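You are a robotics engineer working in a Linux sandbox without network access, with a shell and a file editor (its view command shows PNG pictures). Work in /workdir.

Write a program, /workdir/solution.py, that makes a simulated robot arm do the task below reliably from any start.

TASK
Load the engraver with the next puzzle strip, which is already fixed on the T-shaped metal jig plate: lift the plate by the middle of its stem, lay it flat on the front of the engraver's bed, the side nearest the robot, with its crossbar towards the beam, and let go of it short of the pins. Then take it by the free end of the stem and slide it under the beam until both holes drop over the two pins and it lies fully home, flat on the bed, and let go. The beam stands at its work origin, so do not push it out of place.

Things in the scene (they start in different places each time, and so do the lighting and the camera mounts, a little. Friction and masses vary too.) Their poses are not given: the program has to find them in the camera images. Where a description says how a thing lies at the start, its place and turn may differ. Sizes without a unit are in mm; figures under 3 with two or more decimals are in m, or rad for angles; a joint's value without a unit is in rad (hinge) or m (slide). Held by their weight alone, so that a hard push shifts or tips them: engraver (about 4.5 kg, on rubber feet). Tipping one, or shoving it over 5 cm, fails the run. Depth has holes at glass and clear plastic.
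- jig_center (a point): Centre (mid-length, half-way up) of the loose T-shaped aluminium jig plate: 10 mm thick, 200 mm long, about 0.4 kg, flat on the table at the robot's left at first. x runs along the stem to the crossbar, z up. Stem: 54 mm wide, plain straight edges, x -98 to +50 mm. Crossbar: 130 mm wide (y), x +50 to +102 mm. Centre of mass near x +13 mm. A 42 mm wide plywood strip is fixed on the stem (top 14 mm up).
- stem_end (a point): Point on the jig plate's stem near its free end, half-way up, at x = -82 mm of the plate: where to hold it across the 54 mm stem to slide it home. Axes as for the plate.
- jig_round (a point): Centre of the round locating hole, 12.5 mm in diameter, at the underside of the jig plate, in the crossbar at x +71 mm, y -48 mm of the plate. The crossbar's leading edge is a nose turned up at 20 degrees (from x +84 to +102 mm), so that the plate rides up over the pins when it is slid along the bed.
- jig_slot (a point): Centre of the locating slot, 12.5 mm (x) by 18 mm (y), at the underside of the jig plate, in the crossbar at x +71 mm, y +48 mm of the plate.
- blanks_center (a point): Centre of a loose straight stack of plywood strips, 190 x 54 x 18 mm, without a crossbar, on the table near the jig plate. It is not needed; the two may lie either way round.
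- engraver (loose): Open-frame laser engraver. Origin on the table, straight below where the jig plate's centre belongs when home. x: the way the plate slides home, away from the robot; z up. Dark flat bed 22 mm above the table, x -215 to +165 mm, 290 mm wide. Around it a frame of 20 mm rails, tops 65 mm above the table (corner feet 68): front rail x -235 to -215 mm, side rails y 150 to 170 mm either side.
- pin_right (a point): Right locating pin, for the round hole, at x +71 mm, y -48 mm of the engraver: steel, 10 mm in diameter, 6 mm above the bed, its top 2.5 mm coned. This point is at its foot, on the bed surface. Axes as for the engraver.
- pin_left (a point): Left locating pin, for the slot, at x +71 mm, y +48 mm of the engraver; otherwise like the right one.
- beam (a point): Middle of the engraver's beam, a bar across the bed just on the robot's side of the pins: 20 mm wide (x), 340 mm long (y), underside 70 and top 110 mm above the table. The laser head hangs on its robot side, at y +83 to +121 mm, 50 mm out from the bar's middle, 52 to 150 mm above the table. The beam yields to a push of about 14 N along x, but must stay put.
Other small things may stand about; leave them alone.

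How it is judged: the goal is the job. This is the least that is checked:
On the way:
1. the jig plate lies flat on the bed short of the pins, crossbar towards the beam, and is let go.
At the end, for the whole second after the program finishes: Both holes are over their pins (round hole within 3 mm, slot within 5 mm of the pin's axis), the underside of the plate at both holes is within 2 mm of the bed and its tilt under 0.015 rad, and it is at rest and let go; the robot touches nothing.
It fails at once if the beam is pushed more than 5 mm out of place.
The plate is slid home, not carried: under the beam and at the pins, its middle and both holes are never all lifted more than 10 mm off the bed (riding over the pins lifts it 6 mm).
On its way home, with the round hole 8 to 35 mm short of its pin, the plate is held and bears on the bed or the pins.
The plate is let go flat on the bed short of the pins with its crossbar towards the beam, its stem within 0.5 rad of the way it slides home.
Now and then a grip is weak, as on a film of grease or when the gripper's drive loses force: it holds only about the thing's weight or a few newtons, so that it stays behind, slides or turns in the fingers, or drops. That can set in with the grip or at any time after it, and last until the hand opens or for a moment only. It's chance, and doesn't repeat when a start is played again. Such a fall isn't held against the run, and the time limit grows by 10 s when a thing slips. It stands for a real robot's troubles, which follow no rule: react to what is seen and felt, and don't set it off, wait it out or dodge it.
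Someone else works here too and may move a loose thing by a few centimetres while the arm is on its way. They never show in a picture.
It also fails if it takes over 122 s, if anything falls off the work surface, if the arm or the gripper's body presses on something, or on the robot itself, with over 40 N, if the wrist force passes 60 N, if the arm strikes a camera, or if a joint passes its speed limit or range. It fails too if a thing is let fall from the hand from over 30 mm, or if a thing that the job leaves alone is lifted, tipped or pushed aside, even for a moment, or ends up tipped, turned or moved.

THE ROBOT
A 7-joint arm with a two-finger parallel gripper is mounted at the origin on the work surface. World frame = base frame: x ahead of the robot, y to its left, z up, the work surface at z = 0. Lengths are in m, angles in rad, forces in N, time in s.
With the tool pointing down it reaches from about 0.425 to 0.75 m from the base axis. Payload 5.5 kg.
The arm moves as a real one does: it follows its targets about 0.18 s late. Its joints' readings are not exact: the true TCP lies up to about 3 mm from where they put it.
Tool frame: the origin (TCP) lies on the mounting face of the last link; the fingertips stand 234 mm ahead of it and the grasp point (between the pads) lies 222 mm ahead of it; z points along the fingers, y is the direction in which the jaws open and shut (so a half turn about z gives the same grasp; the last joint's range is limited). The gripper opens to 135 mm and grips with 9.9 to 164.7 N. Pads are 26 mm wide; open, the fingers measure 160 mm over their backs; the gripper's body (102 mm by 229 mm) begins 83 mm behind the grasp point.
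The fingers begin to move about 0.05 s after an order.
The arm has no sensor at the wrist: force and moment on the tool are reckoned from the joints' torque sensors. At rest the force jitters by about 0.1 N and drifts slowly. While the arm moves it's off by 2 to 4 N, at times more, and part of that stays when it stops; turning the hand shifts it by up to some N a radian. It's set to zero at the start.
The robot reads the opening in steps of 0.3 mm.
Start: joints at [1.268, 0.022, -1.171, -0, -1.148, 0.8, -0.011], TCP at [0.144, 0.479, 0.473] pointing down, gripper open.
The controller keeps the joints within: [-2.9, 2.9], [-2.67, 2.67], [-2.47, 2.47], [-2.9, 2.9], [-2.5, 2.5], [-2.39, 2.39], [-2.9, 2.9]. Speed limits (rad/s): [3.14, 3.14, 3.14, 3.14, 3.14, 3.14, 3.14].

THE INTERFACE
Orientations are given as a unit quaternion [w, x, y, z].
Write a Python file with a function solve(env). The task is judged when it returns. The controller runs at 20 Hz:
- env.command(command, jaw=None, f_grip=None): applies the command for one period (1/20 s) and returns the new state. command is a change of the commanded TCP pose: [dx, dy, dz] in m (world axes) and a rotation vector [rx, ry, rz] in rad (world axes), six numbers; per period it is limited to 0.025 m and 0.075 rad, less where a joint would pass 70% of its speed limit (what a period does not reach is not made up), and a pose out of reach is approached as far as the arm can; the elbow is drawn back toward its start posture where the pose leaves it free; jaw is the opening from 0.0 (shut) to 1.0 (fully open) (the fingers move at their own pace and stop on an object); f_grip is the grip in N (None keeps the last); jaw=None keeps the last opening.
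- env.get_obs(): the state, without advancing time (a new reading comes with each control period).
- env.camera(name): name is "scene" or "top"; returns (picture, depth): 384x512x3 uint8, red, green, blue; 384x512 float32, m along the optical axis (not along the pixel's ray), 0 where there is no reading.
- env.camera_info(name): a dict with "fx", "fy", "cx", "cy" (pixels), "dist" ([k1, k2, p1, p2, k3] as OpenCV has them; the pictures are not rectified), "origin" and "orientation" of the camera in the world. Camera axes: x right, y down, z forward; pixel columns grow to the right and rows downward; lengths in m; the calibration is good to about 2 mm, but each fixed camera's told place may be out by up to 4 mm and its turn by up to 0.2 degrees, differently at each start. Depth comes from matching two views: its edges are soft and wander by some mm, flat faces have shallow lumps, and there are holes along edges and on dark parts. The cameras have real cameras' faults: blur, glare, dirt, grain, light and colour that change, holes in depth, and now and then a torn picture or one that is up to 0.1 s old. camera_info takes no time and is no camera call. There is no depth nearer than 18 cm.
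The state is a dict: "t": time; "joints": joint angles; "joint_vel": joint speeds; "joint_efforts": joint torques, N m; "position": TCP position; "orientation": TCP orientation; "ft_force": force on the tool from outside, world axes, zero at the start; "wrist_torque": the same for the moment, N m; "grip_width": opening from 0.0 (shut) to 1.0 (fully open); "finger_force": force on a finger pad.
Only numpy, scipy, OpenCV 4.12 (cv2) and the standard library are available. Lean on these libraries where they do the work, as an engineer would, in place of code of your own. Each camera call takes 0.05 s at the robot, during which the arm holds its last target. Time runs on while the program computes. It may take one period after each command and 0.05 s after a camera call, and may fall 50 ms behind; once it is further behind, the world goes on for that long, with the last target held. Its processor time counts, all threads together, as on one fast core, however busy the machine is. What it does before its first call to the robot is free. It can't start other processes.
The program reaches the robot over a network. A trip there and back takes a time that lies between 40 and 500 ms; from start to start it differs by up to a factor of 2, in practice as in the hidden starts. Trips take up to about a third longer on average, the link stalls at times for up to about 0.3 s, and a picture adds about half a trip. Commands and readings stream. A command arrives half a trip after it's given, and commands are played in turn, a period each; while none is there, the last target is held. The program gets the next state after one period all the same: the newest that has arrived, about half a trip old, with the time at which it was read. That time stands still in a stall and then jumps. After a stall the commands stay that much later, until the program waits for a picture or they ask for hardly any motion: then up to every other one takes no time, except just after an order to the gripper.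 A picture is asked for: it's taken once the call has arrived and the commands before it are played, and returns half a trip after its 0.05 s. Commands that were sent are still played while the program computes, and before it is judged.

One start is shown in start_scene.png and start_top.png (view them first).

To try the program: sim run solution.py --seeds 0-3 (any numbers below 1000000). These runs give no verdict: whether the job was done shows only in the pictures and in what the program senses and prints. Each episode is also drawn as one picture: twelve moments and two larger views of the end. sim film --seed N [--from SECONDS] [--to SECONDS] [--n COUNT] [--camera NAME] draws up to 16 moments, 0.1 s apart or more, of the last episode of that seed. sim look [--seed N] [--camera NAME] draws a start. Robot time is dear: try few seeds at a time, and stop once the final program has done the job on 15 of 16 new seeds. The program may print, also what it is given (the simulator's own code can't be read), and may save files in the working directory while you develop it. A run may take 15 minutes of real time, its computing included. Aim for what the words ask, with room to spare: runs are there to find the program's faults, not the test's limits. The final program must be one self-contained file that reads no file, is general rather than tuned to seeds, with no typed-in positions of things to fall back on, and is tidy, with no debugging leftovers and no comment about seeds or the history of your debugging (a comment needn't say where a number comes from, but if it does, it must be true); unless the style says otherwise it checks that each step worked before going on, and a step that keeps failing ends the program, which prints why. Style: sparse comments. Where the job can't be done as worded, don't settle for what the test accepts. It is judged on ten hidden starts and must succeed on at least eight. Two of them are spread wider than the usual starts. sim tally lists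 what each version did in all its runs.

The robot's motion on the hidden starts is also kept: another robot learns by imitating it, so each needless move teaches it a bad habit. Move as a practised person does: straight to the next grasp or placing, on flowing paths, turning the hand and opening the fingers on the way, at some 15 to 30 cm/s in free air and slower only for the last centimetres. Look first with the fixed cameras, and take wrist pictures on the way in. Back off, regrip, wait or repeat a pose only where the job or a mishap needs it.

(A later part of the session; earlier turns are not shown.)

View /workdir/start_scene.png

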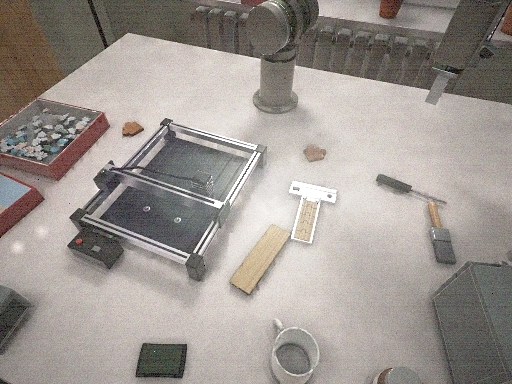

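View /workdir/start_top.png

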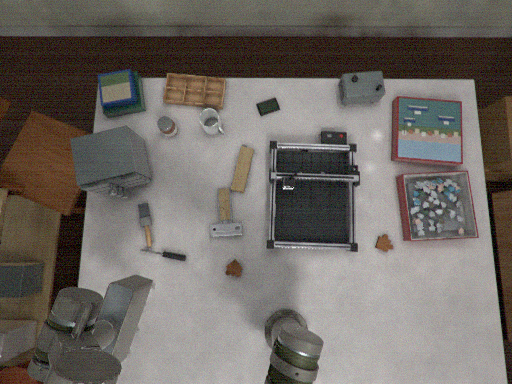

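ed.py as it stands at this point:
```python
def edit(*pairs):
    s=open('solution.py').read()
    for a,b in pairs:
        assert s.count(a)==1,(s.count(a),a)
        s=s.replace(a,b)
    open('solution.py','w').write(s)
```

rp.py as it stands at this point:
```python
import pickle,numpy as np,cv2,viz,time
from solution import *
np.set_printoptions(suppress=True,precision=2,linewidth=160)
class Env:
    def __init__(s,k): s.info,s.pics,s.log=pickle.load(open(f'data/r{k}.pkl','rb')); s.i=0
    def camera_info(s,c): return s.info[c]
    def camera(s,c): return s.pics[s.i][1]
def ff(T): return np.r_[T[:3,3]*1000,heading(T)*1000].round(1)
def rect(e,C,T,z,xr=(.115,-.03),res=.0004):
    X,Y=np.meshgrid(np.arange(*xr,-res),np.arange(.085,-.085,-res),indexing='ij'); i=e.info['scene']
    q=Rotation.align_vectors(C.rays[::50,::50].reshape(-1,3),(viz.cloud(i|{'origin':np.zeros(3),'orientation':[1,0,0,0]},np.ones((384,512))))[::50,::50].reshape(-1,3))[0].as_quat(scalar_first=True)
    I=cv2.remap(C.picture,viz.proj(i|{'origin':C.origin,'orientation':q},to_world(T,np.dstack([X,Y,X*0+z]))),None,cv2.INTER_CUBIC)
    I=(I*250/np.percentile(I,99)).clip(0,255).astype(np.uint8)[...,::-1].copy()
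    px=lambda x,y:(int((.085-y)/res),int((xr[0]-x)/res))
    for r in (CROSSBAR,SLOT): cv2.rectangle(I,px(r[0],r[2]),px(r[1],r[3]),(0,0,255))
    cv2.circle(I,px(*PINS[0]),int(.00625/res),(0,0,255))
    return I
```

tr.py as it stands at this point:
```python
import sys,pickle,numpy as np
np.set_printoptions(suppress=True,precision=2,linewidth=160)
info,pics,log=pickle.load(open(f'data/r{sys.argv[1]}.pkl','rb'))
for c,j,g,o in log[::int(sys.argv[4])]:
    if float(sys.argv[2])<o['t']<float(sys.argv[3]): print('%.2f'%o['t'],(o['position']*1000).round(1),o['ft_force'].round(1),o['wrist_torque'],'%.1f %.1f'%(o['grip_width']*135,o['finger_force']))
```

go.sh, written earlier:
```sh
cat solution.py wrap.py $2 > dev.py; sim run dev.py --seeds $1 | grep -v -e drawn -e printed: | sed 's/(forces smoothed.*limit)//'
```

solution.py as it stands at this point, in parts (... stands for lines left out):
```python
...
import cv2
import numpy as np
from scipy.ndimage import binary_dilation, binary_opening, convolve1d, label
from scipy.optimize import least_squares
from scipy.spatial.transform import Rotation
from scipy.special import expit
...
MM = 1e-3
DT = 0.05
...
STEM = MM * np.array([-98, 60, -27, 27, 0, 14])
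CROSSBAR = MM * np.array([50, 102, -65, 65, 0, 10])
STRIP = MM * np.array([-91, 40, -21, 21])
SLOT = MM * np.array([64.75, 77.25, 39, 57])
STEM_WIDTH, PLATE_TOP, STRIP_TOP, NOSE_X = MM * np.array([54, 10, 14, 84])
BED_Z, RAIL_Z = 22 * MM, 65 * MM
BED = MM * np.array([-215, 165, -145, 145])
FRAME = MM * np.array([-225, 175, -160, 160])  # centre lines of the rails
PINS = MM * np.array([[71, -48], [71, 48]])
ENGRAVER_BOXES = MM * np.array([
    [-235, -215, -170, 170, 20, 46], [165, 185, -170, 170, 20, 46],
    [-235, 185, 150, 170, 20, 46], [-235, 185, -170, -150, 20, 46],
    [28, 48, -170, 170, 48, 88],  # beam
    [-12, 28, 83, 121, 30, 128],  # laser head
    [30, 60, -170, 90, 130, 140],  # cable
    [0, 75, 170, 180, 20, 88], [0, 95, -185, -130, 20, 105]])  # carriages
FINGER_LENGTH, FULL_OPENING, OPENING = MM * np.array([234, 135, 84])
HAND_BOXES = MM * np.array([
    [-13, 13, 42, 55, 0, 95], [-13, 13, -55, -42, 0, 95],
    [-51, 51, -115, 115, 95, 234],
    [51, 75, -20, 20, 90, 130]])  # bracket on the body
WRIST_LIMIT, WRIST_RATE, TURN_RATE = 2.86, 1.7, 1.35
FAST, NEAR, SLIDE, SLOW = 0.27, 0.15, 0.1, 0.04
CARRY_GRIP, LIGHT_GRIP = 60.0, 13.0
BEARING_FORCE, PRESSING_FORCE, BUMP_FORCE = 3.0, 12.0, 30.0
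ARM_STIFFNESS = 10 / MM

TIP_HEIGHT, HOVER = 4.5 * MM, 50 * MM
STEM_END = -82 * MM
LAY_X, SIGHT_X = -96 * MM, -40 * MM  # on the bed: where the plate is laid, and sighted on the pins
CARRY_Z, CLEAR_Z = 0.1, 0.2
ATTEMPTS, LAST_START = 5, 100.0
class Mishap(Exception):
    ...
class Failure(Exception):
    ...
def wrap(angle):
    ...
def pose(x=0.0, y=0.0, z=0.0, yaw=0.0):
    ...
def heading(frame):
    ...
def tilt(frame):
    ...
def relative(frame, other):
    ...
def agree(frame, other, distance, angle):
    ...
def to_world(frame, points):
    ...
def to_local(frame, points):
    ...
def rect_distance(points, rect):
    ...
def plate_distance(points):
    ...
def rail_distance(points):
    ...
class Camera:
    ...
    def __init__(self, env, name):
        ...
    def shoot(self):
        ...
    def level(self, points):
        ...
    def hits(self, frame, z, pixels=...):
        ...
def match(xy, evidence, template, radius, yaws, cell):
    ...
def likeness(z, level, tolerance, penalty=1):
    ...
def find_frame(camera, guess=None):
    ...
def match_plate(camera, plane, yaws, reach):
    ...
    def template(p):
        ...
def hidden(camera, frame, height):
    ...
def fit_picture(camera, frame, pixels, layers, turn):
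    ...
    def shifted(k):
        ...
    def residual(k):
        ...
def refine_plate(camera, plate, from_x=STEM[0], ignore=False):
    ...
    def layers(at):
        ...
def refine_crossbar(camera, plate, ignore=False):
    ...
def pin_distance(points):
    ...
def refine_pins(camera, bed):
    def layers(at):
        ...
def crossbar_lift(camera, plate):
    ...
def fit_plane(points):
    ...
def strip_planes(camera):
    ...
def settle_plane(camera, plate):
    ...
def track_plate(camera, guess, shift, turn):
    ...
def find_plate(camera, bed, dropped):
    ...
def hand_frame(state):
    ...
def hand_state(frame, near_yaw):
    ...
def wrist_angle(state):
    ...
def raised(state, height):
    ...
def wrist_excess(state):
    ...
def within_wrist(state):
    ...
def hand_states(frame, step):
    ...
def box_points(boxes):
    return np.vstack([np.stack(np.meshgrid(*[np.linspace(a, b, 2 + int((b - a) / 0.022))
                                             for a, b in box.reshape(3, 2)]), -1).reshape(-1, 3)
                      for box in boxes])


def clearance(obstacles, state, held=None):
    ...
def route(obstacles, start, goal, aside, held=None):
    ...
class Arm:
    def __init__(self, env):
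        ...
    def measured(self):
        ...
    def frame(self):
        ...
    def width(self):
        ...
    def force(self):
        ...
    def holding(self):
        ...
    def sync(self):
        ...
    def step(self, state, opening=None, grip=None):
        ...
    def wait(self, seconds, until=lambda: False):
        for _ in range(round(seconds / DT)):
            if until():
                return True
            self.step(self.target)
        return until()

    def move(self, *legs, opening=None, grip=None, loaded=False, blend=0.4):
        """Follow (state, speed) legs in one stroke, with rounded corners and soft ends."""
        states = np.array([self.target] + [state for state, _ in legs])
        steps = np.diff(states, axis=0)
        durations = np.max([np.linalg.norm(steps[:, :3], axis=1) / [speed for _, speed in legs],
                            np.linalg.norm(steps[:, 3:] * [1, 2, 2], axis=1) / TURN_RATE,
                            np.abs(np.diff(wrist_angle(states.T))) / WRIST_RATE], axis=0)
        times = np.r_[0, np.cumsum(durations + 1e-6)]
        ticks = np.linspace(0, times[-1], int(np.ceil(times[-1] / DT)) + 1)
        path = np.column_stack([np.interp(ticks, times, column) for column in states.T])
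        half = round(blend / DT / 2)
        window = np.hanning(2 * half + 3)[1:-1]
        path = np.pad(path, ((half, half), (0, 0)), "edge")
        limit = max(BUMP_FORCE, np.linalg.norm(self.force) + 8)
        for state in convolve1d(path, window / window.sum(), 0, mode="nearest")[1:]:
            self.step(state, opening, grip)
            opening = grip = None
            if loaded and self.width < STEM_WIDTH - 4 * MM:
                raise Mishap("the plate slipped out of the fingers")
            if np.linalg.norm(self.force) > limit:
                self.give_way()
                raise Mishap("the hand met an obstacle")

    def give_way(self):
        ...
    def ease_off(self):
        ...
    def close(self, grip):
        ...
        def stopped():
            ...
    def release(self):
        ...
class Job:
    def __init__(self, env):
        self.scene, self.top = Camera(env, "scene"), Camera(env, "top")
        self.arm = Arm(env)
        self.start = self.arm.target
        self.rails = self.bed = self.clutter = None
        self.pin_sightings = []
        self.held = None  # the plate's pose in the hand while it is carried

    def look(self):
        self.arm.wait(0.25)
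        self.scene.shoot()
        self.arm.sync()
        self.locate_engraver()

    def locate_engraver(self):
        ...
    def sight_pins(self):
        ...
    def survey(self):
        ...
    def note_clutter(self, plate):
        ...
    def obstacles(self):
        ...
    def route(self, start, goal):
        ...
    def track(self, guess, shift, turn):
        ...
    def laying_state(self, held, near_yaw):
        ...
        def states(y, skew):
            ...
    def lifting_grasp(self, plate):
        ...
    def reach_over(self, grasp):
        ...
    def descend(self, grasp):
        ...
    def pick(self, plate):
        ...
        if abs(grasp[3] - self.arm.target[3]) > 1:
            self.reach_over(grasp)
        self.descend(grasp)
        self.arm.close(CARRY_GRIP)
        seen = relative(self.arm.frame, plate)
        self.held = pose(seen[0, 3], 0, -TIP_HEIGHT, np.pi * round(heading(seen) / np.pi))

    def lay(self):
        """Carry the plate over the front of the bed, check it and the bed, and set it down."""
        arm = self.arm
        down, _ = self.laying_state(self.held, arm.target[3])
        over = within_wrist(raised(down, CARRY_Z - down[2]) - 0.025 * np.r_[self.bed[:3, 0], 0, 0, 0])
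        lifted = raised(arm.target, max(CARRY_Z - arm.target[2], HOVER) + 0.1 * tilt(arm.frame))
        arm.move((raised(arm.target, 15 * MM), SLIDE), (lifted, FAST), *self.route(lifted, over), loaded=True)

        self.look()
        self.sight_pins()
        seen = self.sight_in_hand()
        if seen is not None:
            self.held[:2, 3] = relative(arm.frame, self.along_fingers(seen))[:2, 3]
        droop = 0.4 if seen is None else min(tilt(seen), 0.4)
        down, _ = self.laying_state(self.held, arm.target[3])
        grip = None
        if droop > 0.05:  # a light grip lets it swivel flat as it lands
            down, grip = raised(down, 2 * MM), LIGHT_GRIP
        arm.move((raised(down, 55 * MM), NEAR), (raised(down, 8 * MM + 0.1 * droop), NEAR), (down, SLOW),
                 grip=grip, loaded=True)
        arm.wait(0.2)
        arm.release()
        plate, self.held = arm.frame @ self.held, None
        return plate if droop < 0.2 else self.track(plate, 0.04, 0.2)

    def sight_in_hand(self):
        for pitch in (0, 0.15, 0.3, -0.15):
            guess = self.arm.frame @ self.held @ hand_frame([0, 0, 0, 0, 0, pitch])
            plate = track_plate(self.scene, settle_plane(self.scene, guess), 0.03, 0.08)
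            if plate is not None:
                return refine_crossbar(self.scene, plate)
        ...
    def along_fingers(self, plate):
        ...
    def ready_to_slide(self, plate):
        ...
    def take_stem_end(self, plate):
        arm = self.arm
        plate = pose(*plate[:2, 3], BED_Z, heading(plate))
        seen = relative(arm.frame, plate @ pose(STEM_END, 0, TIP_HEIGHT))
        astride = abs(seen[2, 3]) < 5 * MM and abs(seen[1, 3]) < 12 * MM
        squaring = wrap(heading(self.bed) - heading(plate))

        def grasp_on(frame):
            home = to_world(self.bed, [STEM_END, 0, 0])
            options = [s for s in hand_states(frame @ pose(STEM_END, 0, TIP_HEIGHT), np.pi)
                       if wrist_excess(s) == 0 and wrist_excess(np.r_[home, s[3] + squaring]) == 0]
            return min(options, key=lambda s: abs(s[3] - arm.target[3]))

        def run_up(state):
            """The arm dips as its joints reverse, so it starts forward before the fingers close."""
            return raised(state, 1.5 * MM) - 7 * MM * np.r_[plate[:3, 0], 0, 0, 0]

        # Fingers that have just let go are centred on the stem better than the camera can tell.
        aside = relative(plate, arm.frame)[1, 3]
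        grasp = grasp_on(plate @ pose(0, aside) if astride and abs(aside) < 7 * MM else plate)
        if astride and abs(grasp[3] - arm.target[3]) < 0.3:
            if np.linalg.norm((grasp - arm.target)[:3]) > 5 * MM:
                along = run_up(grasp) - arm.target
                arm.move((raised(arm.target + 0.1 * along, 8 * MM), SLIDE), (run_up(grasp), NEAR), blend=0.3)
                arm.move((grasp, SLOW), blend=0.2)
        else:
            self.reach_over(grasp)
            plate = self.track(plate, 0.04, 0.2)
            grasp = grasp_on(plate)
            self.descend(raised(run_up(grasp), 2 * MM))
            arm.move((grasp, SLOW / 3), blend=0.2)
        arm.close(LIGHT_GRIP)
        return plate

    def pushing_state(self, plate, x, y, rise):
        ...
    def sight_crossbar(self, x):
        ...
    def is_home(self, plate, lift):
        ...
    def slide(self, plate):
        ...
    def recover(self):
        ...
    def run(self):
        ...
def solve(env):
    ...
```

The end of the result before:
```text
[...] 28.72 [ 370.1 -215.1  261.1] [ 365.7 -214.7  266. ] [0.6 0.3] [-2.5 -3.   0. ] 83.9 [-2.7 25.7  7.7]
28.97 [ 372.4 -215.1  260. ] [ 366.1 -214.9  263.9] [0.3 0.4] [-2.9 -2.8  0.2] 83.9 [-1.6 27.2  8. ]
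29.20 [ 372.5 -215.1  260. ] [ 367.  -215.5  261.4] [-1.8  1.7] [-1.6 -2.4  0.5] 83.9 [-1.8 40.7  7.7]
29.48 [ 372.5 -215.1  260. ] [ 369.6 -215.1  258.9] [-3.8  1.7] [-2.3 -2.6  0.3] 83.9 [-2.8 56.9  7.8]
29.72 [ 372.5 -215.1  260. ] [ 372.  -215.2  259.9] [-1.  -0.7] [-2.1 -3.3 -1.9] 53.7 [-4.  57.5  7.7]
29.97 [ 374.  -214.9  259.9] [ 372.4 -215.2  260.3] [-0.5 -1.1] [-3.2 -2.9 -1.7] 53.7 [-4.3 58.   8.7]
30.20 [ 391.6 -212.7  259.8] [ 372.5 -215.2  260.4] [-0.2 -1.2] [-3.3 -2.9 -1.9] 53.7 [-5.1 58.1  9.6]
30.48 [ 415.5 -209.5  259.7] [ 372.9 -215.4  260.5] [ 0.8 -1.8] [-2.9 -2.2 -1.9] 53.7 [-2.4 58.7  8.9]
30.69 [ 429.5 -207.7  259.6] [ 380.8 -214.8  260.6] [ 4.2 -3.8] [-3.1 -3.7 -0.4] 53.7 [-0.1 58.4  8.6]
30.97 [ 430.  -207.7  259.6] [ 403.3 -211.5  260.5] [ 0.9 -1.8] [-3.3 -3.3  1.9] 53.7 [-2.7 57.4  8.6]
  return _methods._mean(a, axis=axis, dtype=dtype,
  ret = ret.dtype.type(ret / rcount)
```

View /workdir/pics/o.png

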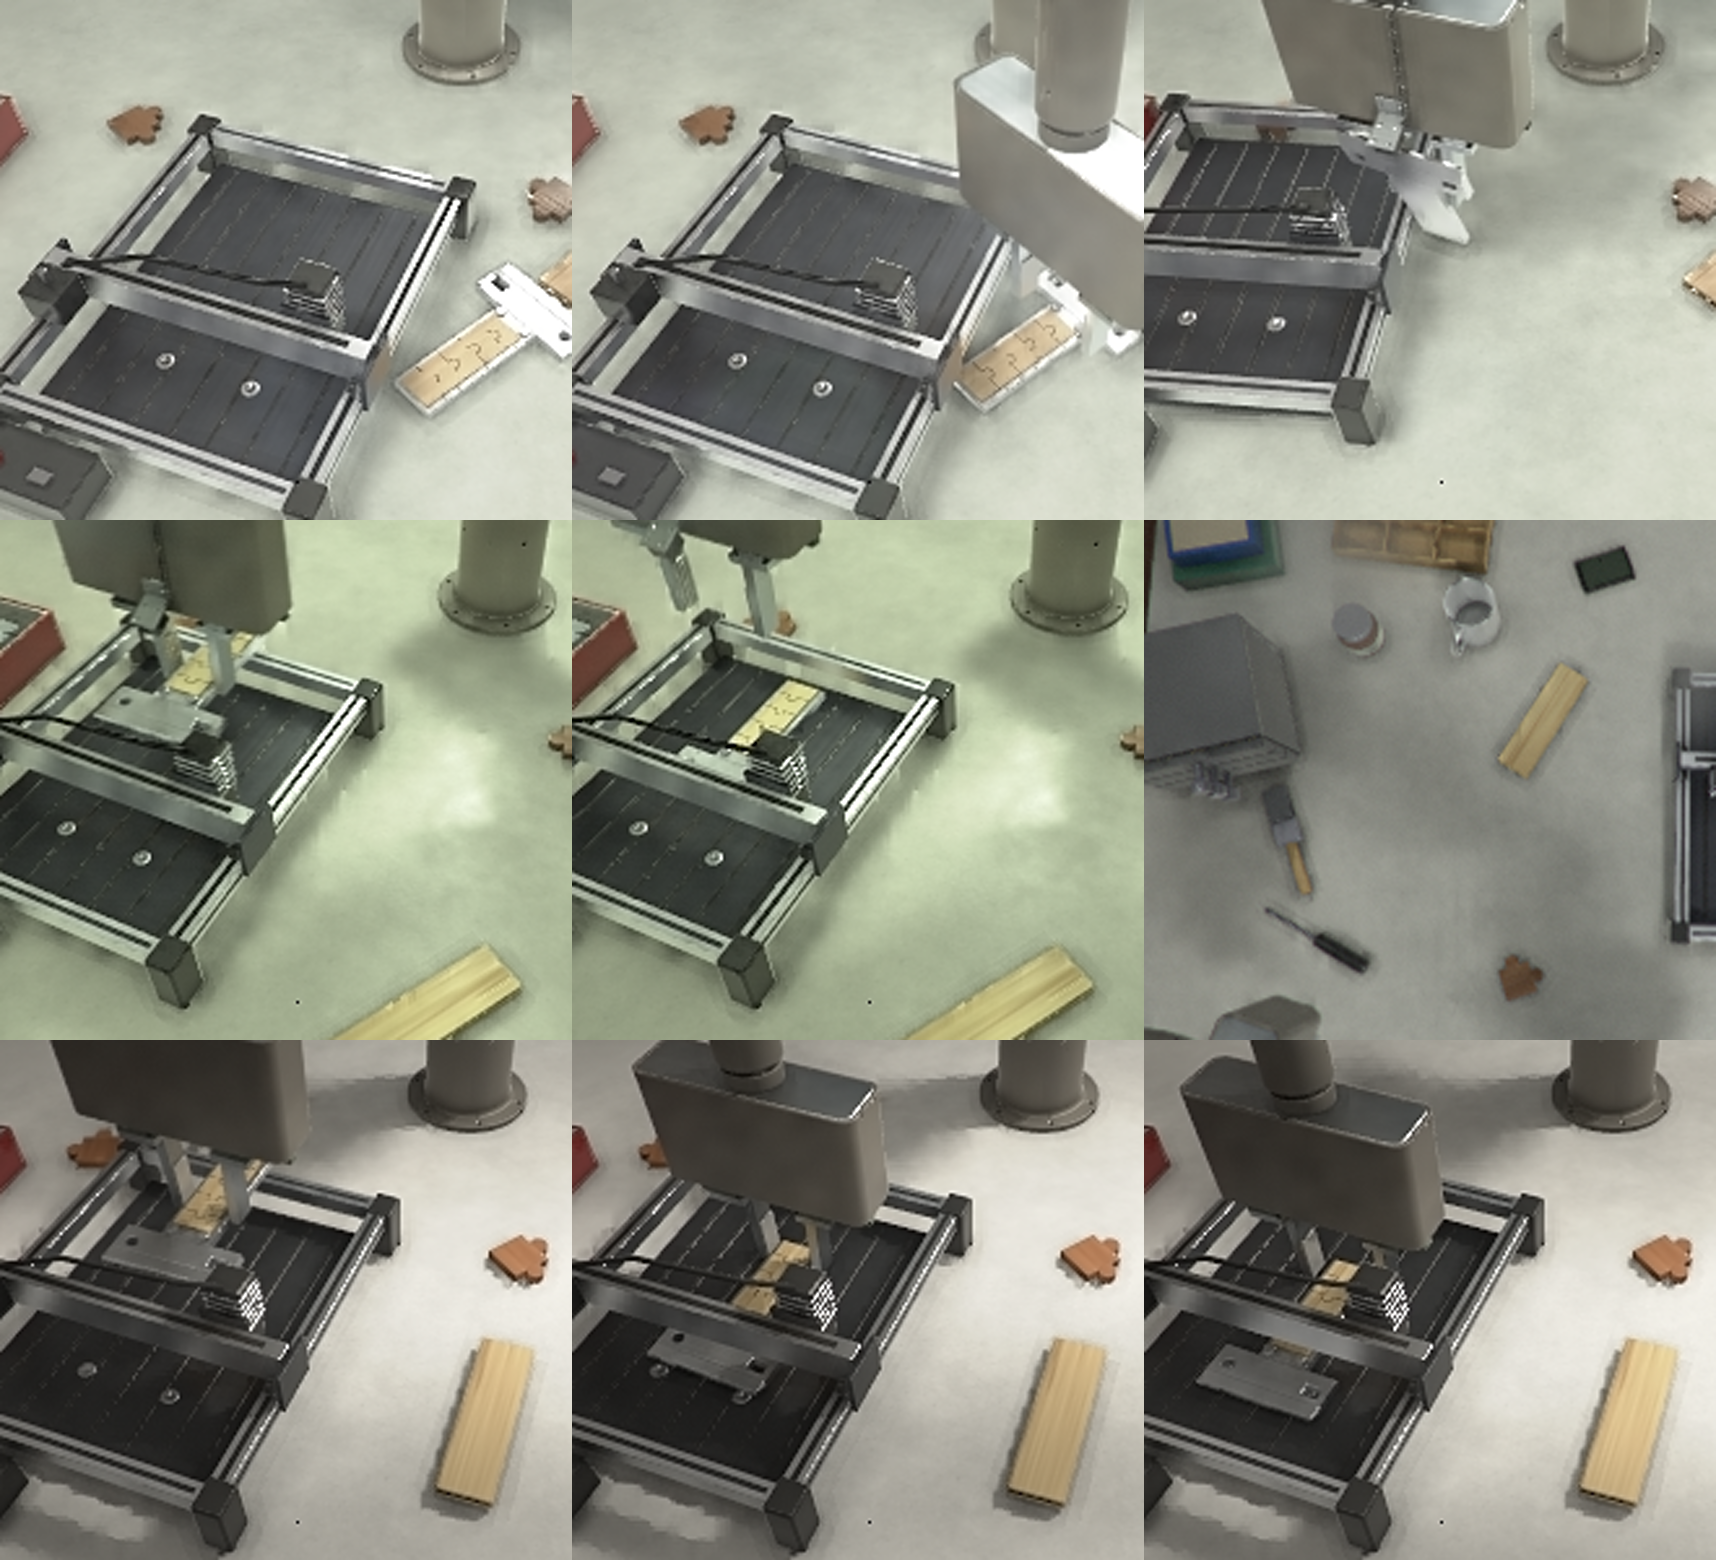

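```bash
cd /workdir; python3 - <<'E'
from ed import edit
edit(("(b - a) / 0.022","(b - a) / 0.011"),
("CARRY_GRIP, LIGHT_GRIP = 60.0, 13.0","CARRY_GRIP, SLIDE_GRIP, LANDING_GRIP = 28.0, 13.0, 11.0"),
("arm.close(LIGHT_GRIP)","arm.close(SLIDE_GRIP)"),
("BUMP_FORCE = 3.0, 12.0, 30.0","SNAG_FORCE, BUMP_FORCE = 3.0, 12.0, 17.0, 32.0"),
("loaded=False, blend=0.4):","loaded=False, guard=BUMP_FORCE, blend=0.4):"),
('''        limit = max(BUMP_FORCE, np.linalg.norm(self.force) + 8)
        for state in convolve1d(path, window / window.sum(), 0, mode="nearest")[1:]:
''','''        path = convolve1d(path, window / window.sum(), 0, mode="nearest")[1:]
        # The first readings still show the contact from before the stroke.
        limits = np.where(np.arange(len(path)) * DT < 1.2, max(BUMP_FORCE, np.linalg.norm(self.force) + 8), guard)
        for state, limit in zip(path, limits):
'''),
('''        lifted = raised(arm.target, max(CARRY_Z - arm.target[2], HOVER) + 0.1 * tilt(arm.frame))
        arm.move((raised(arm.target, 15 * MM), SLIDE), (lifted, FAST), *self.route(lifted, over), loaded=True)
''','''        lift = self.lifting_legs()
        arm.move(*lift, *self.route(lift[-1][0], over), loaded=True, guard=SNAG_FORCE)
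'''),
('''    def lay(self):''','''    def lifting_legs(self):
        """Straight up, unless the plate must first be drawn out from under a part of the engraver."""
        start = self.arm.target
        height = max(CARRY_Z - start[2], HOVER) + 0.1 * tilt(self.arm.frame)
        engraver = to_world(self.bed, box_points(ENGRAVER_BOXES))

        def gap(state):
            return min(clearance(engraver, raised(state, z), self.held) for z in np.arange(0.025, height, 0.02))

        legs = [(raised(start, 15 * MM), SLIDE)]
        if gap(start) < 12 * MM:
            ways = [np.r_[np.cos(a), np.sin(a), 0, 0, 0, 0] for a in heading(self.bed) + np.arange(8) * np.pi / 4]
            for distance in (0.015, 0.03, 0.05, 0.08):
                free = max((start + distance * way for way in ways), key=gap)
                if gap(free) >= 12 * MM:
                    low = 22 * MM if start[2] < BED_Z else 5 * MM
                    legs, start = [(raised(start, low), SLIDE), (raised(free, low), SLIDE / 2)], free
                    break
        return legs + [(raised(start, height), FAST)]

    def lay(self):'''),
('''        grip = None
        if droop > 0.05:  # a light grip lets it swivel flat as it lands
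            down, grip = raised(down, 2 * MM), LIGHT_GRIP
''','''        down = raised(down, (2 if droop > 0.04 else 0.5) * MM)
        # A light grip lets the plate swivel flat as it lands.
'''),
("grip=grip, loaded","grip=LANDING_GRIP, loaded"),
("    def look(self):\n","    def look(self):\n"),
)
E
cat >> wrap.py <<'E'
_trace('sight_in_hand',lambda s,r:(None,) if r is None else (ff(relative(s.arm.frame,r)),'tilt',tilt(r),s.arm.width*1000))
E
python3 - <<'E'
from rp import *
e=Env('1.00808'); C=Camera(e,'scene'); C.shoot(); bed=find_frame(C); e.i=3; C.shoot()
for p,r in [(pose(),.85),(bed,.22)]+[(p,.2) for p in strip_planes(C)]:
    s,T=match_plate(C,p,np.arange(0,6.28,.12),r); print(round(s,2),ff(relative(bed,T)),tilt(T),ff(relative(bed,settle_plane(C,T))),tilt(settle_plane(C,T)))
E
sh go.sh 31; sh go.sh 23-24; sh go.sh 26
```

```text
0.02 [ -526.5   154.6   -22.  -1955.3] 0.0 [ -523.6   154.1   -14.  -1921.2] 0.5220545256625738
0.29 [-104.   -8.    0.   -0.] 0.0 [-104.    -8.     0.7   -0.1] 0.029325717827921094
0.0 [ -645.9 -1185.6    27.5    10.2] 0.7247363519431684 [ -645.9 -1185.6    27.5    10.2] 0.7247363519431684
0.0 [-1138.5   495.9    96.      8.4] 0.42987270783419507 [-1138.5   495.9    96.      8.4] 0.42987270783419507
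0.05 [ 229.  -277.7   10.2 -155.6] 0.0701352407749293 [ 229.  -277.9   14.  -155.6] 0.032372733616114535
0.23 [-104.8  -12.     0.8  -36.6] 0.1441564883595633 [-104.8  -12.1    0.6  -35.5] 0.033217183463319595
0.15 [-500.8  206.5  -30.1  727.7] 0.03150269495727854 [-500.6  206.6  -27.5  729.9] 0.0694205614922374
0.0 [  254.4  -418.1    35.  -2330.5] 0.2686064564889776 [  254.4  -418.1    35.  -2330.5] 0.2686064564889776
0.33 [ -98.4  589.2  -35.3 3009.5] 0.08849611978775987 [ -98.3  589.2  -34.8 3008.9] 0.026042829832607892
-0.0 [ 105.1  383.   -18.5 -515.3] 0.0013137750308700662 [ 105.1  383.   -17.  -515.2] 0.02566309756425936
seed 31: ran (24.49 s, 1.84 s of it while the program computed)
  peaks : {'wrist_N': 20.52, 'joint_speed': 0.39}; upsets: ['jig was moved 18 mm at 3.8 s']
    1.73 survey [ 506.   179.1    0.  2615.8] [565.4 -66.3  22.  -28.6]
    7.13 pick [-20.    0.   -4.5   0. ] j7 -2.288 [-4.08  0.2  13.53]
    12.36 sight_in_hand [-15.5   4.9  -3.2  -3.4] tilt 0.031 53.429
    13.97 lay [-96.    0.    0.5  -0. ] [-15.5   4.6  -4.5   0. ] pins 3 [0.07 0.02]
    18.68 sight_crossbar [-37.5  -5.5   0.   10.5] [0.15 0.34] hand [-83.9   1.3   3.4 -13.6] [-1.98 -0.77 -0.94]
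    21.80 sight_crossbar [ 1.  -0.3  0.   1.2] [-0.41 -0.53] hand [-84.2  -0.3   3.   -1.2] [-0.96 -1.54  0.01]
    the plate is home
    key 1.00780
1 run
seed 23: ran (22.62 s, 1.76 s of it while the program computed)
  peaks : {'wrist_N': 12.75, 'joint_speed': 0.44}; upsets: ['jig was moved 27 mm at 3.2 s']
    1.67 survey [ 489.5  275.3    0.  2728.8] [ 552.1 -208.2   22.    -7.9]
    6.68 pick [-0.   0.  -4.5  0. ] j7 -2.188 [-3.48  1.39  3.8 ]
    10.89 sight_in_hand [-0.   6.1 -2.3 20. ] tilt 0.017 53.739
    12.48 lay [-96.    0.    0.5  -0. ] [-0.   7.5 -4.5 -0. ] pins 3 [0.46 0.07]
    16.98 sight_crossbar [-38.7  -6.6   0.  -39.6] [-0.85  0.31] hand [-83.9  -1.6   3.7  37.9] [-2.99 -2.77 -2.07]
    20.00 sight_crossbar [  0.4   0.4   0.  -15.1] [ 0.51 -0.84] hand [-83.7   1.7   3.3  15.1] [-1.95 -2.89  0.3 ]
    the plate is home
    key 1.00808
seed 24: ran (42.4 s, 6.69 s of it while the program computed)
  peaks : {'wrist_N': 16.81, 'joint_speed': 0.48}; upsets: ['jig was moved 35 mm at 3.5 s']
    1.86 survey [ 497.4  315.4    0.  2945.2] [ 584.8 -200.4   22.     6.5]
    7.19 pick [ 0.   0.  -4.5  0. ] j7 -2.377 [-2.63 -5.05 17.79]
    the plate slipped out of the fingers; trying again
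    12.45 recover [-115.9  507.3  -22.  2938.9] 0.0
    16.65 pick [ 0.   0.  -4.5  0. ] j7 -2.373 [-0.46 -2.52  0.89]
    the plate slipped out of the fingers; trying again
    22.15 recover [-114.8  512.9  -22.  2945. ] 0.0
    26.29 pick [-0.   0.  -4.5  0. ] j7 -2.374 [-0.79 -1.2   4.55]
    30.58 sight_in_hand [ 3.2  3.5 -2.2 12.4] tilt 0.002 53.739
    32.11 lay [-96.    0.    0.5   0. ] [ 3.2  4.3 -4.5  0. ] pins 5 [0.06 0.02]
    36.64 sight_crossbar [-38.1  -0.4   0.    3.7] [-0.49  0.35] hand [-83.9  -4.4   3.7  -4.9] [-2.04  1.99  2.72]
    39.72 sight_crossbar [ 0.5 -1.   0.  13.4] [-0.66 -0.58] hand [-84.   -1.8   3.3 -13.3] [-0.69  1.56  1.56]
    the plate is home
    key 1.01535
2 run
seed 26: ran (30.7 s, 4.02 s of it while the program computed)
  peaks : {'wrist_N': 11.49, 'joint_speed': 0.46}
    1.62 survey [ 444.8  326.     0.  2699. ] [ 593.5 -115.9   22.   171.8]
    6.37 pick [ 0.   0.  -4.5  0. ] j7 -2.078 [0.03 0.82 1.91]
    the plate slipped out of the fingers; trying again
    11.38 recover [ -67.9  466.1  -22.  2532.1] 0.0
    15.32 pick [ 0.   0.  -4.5  0. ] j7 -2.077 [-0.19  0.81 -1.43]
    19.23 sight_in_hand [ 7.8  3.1 -2.4 22.7] tilt 0.008 53.739
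    20.73 lay [-96.    0.    0.5   0. ] [ 7.8  4.7 -4.5 -0. ] pins 4 [0.25 0.1 ]
    25.02 sight_crossbar [-40.1  -1.5   0.   13.7] [-0.16 -0.01] hand [-82.   -2.    3.8 -14.6] [-1.7  -0.95  0.01]
    28.07 sight_crossbar [ 1.1 -0.8  0.  -7.9] [ 0.27 -0.31] hand [-82.5  -4.5   3.2   8.2] [-1.22  0.55 -0.6 ]
    the plate is home
    key 1.01206
1 run
```

```bash
cd /workdir; python3 tr.py 1.01206 6.1 8.2 1; echo;  python3 tr.py 1.01535 6.8 9 2; echo; python3 tr.py 1.01206 15.1 17 2; sim film --seed 26 --from 7.0 --to 8.1 --n 12
```

```text
6.15 [445.7 326.1 238.7] [-0.4  1.2  0. ] [ 0.07  0.01 -0.25] 71.4 0.0
6.22 [445.6 326.  238.5] [-0.8 -0.1  1.5] [-0.27  0.3  -0.32] 57.2 0.5
6.28 [445.7 326.1 238.4] [-0.7  1.4  3.1] [-0.07  0.45 -0.34] 53.7 28.0
6.32 [445.7 326.1 238.4] [-0.   0.9  1.9] [-0.19  0.27 -0.31] 53.7 28.0
6.37 [445.7 326.1 238.4] [0.  0.8 1.9] [-0.22  0.25 -0.32] 53.7 28.0
6.40 [445.7 326.1 238.5] [0.  0.8 2. ] [-0.21  0.25 -0.33] 53.7 28.0
6.45 [445.7 326.1 238.5] [0.5 1.9 0.8] [ 0.12  0.13 -0.34] 53.7 22.5
6.53 [445.7 326.1 238.5] [0.4 1.9 0.7] [ 0.16  0.12 -0.33] 53.7 18.5
6.58 [445.7 326.1 238.5] [0.4 2.  0.7] [ 0.16  0.12 -0.31] 53.7 18.3
6.62 [445.7 326.1 238.4] [0.2 1.9 0.7] [ 0.14  0.16 -0.32] 53.7 18.3
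6.66 [445.8 326.1 238.4] [0.1 0.9 2.9] [-0.07  0.23 -0.26] 53.7 18.3
6.70 [445.7 326.1 238.3] [0.2 1.1 2.7] [-0.04  0.2  -0.27] 53.7 18.3
6.76 [445.7 326.1 238.2] [0.2 1.3 2.6] [ 0.02  0.14 -0.27] 53.7 18.3
6.82 [445.7 326.1 238.2] [0.4 1.3 2.6] [ 0.02  0.14 -0.28] 53.7 18.3
6.87 [445.7 326.1 238.1] [0.2 1.3 2.7] [ 0.    0.15 -0.28] 53.7 18.3
6.92 [445.7 326.1 238.1] [0.3 1.4 2.5] [ 0.01  0.16 -0.28] 53.7 18.3
6.95 [445.8 326.1 238.1] [0.3 1.3 2.6] [ 0.01  0.16 -0.28] 53.7 18.3
7.00 [445.7 326.1 238.2] [0.3 1.4 2.6] [ 0.01  0.16 -0.27] 53.7 18.3
7.06 [445.7 326.1 238.1] [0.4 1.3 2.6] [ 0.    0.16 -0.27] 53.7 18.3
7.11 [445.7 326.1 238.1] [0.3 1.3 2.6] [ 0.01  0.16 -0.27] 53.7 18.3
7.17 [445.7 326.1 238.2] [-0.7  0.6 -1.5] [-0.12  0.33 -0.29] 53.7 18.3
7.22 [445.9 326.2 239.2] [ 0.6  2.2 -3.9] [ 0.25 -0.23 -0.25] 53.7 18.3
7.24 [445.9 326.2 240.8] [ 1.3  2.3 -5.4] [ 0.23 -0.44 -0.37] 53.7 18.3
7.33 [445.6 325.9 251.7] [ 5.3  1.6 -3.8] [ 0.23 -0.98  0.02] 32.9 0.0
7.36 [445.6 325.9 258.1] [ 1.9  1.5 -2.6] [ 0.16 -0.45 -0.13] 19.6 0.0
7.41 [445.8 326.1 268.9] [-0.1  1.  -2.8] [ 0.1  -0.47 -0.18] 6.8 0.0
7.47 [445.8 325.8 284.7] [-0.6  1.  -1.4] [ 0.12 -0.34 -0.09] 1.6 0.0
7.53 [445.3 324.6 296.3] [1.  1.9 0.1] [ 0.17 -0.22 -0.19] 0.6 0.0
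7.57 [444.3 322.5 305.1] [ 1.1  2.6 -0.5] [ 0.22 -0.46 -0.31] 0.3 0.0
7.62 [442.5 318.5 314.1] [ 1.1  3.2 -0.3] [ 0.25 -0.4  -0.44] 0.3 0.0
7.67 [440.2 312.4 323.9] [0.2 2.8 0.6] [ 0.2  -0.31 -0.33] 0.3 0.0
7.72 [438.  306.8 329.5] [1.5 4.4 0.2] [ 0.31 -0.54 -0.52] 0.3 0.0
7.77 [433.9 297.8 333.7] [1.6 4.7 0.3] [ 0.3  -0.35 -0.69] 0.3 0.0
7.81 [429.7 289.1 335.7] [ 0.4  3.3 -0.5] [ 0.14 -0.26 -0.62] 0.3 0.0
7.86 [425.1 278.5 337.1] [ 0.2  0.2 -1.1] [-0.14 -0.29 -0.37] 1.9 0.0
7.91 [421.5 269.9 337.9] [ 0.4 -0.1 -1.8] [-0.22 -0.4  -0.41] 8.7 0.0
7.95 [419.3 265.  338.3] [ 0.4  0.2 -2.2] [-0.18 -0.43 -0.43] 15.8 0.0
7.98 [418.2 262.1 338.5] [-0.3  1.1 -1. ] [-0.09 -0.19 -0.47] 22.4 0.0
8.03 [417.1 259.4 338.3] [ 0.7  0.8 -1.3] [-0.1  -0.37 -0.38] 32.3 0.0
8.12 [416.1 257.1 337.2] [ 0.1  1.4 -0.9] [ 0.01 -0.16 -0.33] 48.8 0.0
8.16 [415.7 256.5 336.9] [ 0.   0.9 -1. ] [ 0.   -0.12 -0.22] 57.2 0.0

6.91 [467.4 301.3 241.4] [ 0.3 -2.9 -0.3] [-0.1  -0.06  0.4 ] 73.0 0.0
6.95 [467.3 301.3 241.2] [-0.2 -8.7  0.3] [-0.82  0.06  0.37] 65.2 0.1
7.10 [467.4 301.5 240.9] [-1.6 -4.2 11.4] [-0.57  0.45  0.34] 53.4 28.0
7.19 [467.4 301.5 240.9] [-2.6 -5.  17.8] [-0.81  0.74  0.34] 53.4 28.0
7.31 [467.5 301.6 240.5] [-0.1 -3.5  4.4] [-0.35  0.12  0.4 ] 53.4 28.0
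7.41 [467.6 301.6 240. ] [ 0.3 -2.1  4. ] [-0.09 -0.03  0.33] 53.4 28.0
7.51 [467.7 301.6 239.6] [ 0.4 -1.4  3.9] [ 0.12 -0.08  0.37] 53.4 28.0
7.56 [467.6 301.6 239.2] [ 0.9 -1.   4. ] [ 0.24 -0.17  0.34] 53.4 28.0
7.71 [467.4 301.5 238.5] [ 1.  -0.9  4.4] [ 0.31 -0.16  0.34] 53.7 28.0
7.80 [467.3 301.5 238.4] [ 0.9 -0.5  4.2] [ 0.33 -0.17  0.29] 53.7 28.0
7.91 [467.4 301.5 238.4] [ 0.9 -0.5  4.1] [ 0.33 -0.18  0.28] 53.7 28.0
7.99 [467.3 301.5 238.4] [ 0.9 -0.5  4.1] [ 0.33 -0.18  0.29] 53.7 28.0
8.11 [467.4 301.5 238.4] [-0.4 -2.6 -4.4] [-0.14  0.09  0.27] 53.7 28.0
8.21 [466.8 301.1 244.8] [-0.9 -2.2 -6.4] [-0.12 -0.08  0.29] 53.1 27.9
8.31 [467.1 301.3 263.4] [-0.2 -2.1 -1.6] [-0.08 -0.13  0.3 ] 18.9 0.0
8.40 [467.3 301.4 285.2] [ 0.5 -1.4 -1.8] [-0.09 -0.37  0.24] 2.8 0.0
8.49 [465.2 299.5 305.7] [-0.1  0.8 -0.5] [ 0.06 -0.28  0.11] 0.3 0.0
8.57 [462.2 292.6 319.7] [-0.6 -1.3 -2.5] [-0.08 -0.04  0.2 ] 0.3 0.0
8.66 [459.1 281.3 331.3] [1.5 1.2 1.5] [ 0.14 -0.22  0.08] 0.3 0.0
8.77 [451.  259.6 336.8] [ 0.  -1.8  0.3] [-0.07  0.    0.17] 0.3 0.0
8.90 [442.5 231.7 338.5] [-0.6 -1.8  0.6] [-0.17  0.08  0.  ] 5.0 0.0

15.17 [447.5 331.7 238.5] [-0.8 -2.1 -0.3] [-0.3  -0.04  0.09] 55.6 0.4
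15.27 [447.6 331.8 238.5] [ 0.4 -0.2 -1.2] [-0.15 -0.22  0.01] 53.7 28.0
15.35 [447.8 331.5 238.5] [-0.3  1.  -1.4] [ 0.05 -0.12 -0.11] 53.7 28.0
15.47 [448.1 331.2 238.5] [-0.9  1.6 -1.1] [ 0.09 -0.02 -0.24] 53.7 28.0
15.57 [448.  331.2 238.5] [-0.   0.6  0.6] [-0.29 -0.17 -0.27] 53.7 28.0
15.68 [448.  331.3 238.5] [0.1 0.5 1.4] [-0.38 -0.23 -0.26] 53.7 28.0
15.75 [448.  331.2 238.5] [0.2 0.2 1.6] [-0.43 -0.23 -0.22] 53.7 28.0
15.87 [448.  331.2 238.5] [0.2 0.3 1.7] [-0.43 -0.27 -0.24] 53.7 28.0
15.97 [448.  331.2 238.5] [0.1 0.3 1.7] [-0.42 -0.3  -0.25] 53.7 28.0
16.07 [448.  331.3 238.5] [0.2 0.4 1.7] [-0.43 -0.32 -0.26] 53.7 28.0
16.18 [448.1 331.4 238.7] [ 0.   1.2 -7.4] [ 0.12 -0.36 -0.18] 53.7 28.0
16.27 [447.7 331.3 246.6] [ 0.6 -0.5 -8.1] [-0.01 -0.39  0.07] 53.7 28.0
16.37 [447.7 331.3 264.2] [ 0.5  2.2 -7.5] [ 0.13 -0.58 -0.44] 53.7 28.0
16.47 [447.7 331.  288.2] [-0.2  2.3 -5.1] [ 0.22 -0.44 -0.27] 53.7 28.0
16.54 [446.3 328.  305. ] [ 0.2  1.8 -4.6] [ 0.22 -0.57 -0.08] 53.7 28.0
16.62 [443.  320.5 319.9] [-1.1  2.3 -6.2] [ 0.13 -0.37 -0.31] 53.7 28.0
16.77 [432.5 296.3 335.1] [-0.1  2.3 -4.6] [ 0.07 -0.35 -0.42] 53.7 28.0
16.86 [423.9 275.6 337.5] [-0.1  1.8 -4.9] [ 0.05 -0.27 -0.31] 53.7 28.0
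16.97 [414.6 249.5 338.5] [ 0.3  1.5 -4.7] [-0.01 -0.25 -0.27] 53.7 28.0
picture: /workdir/pics/part_1_26.png
```

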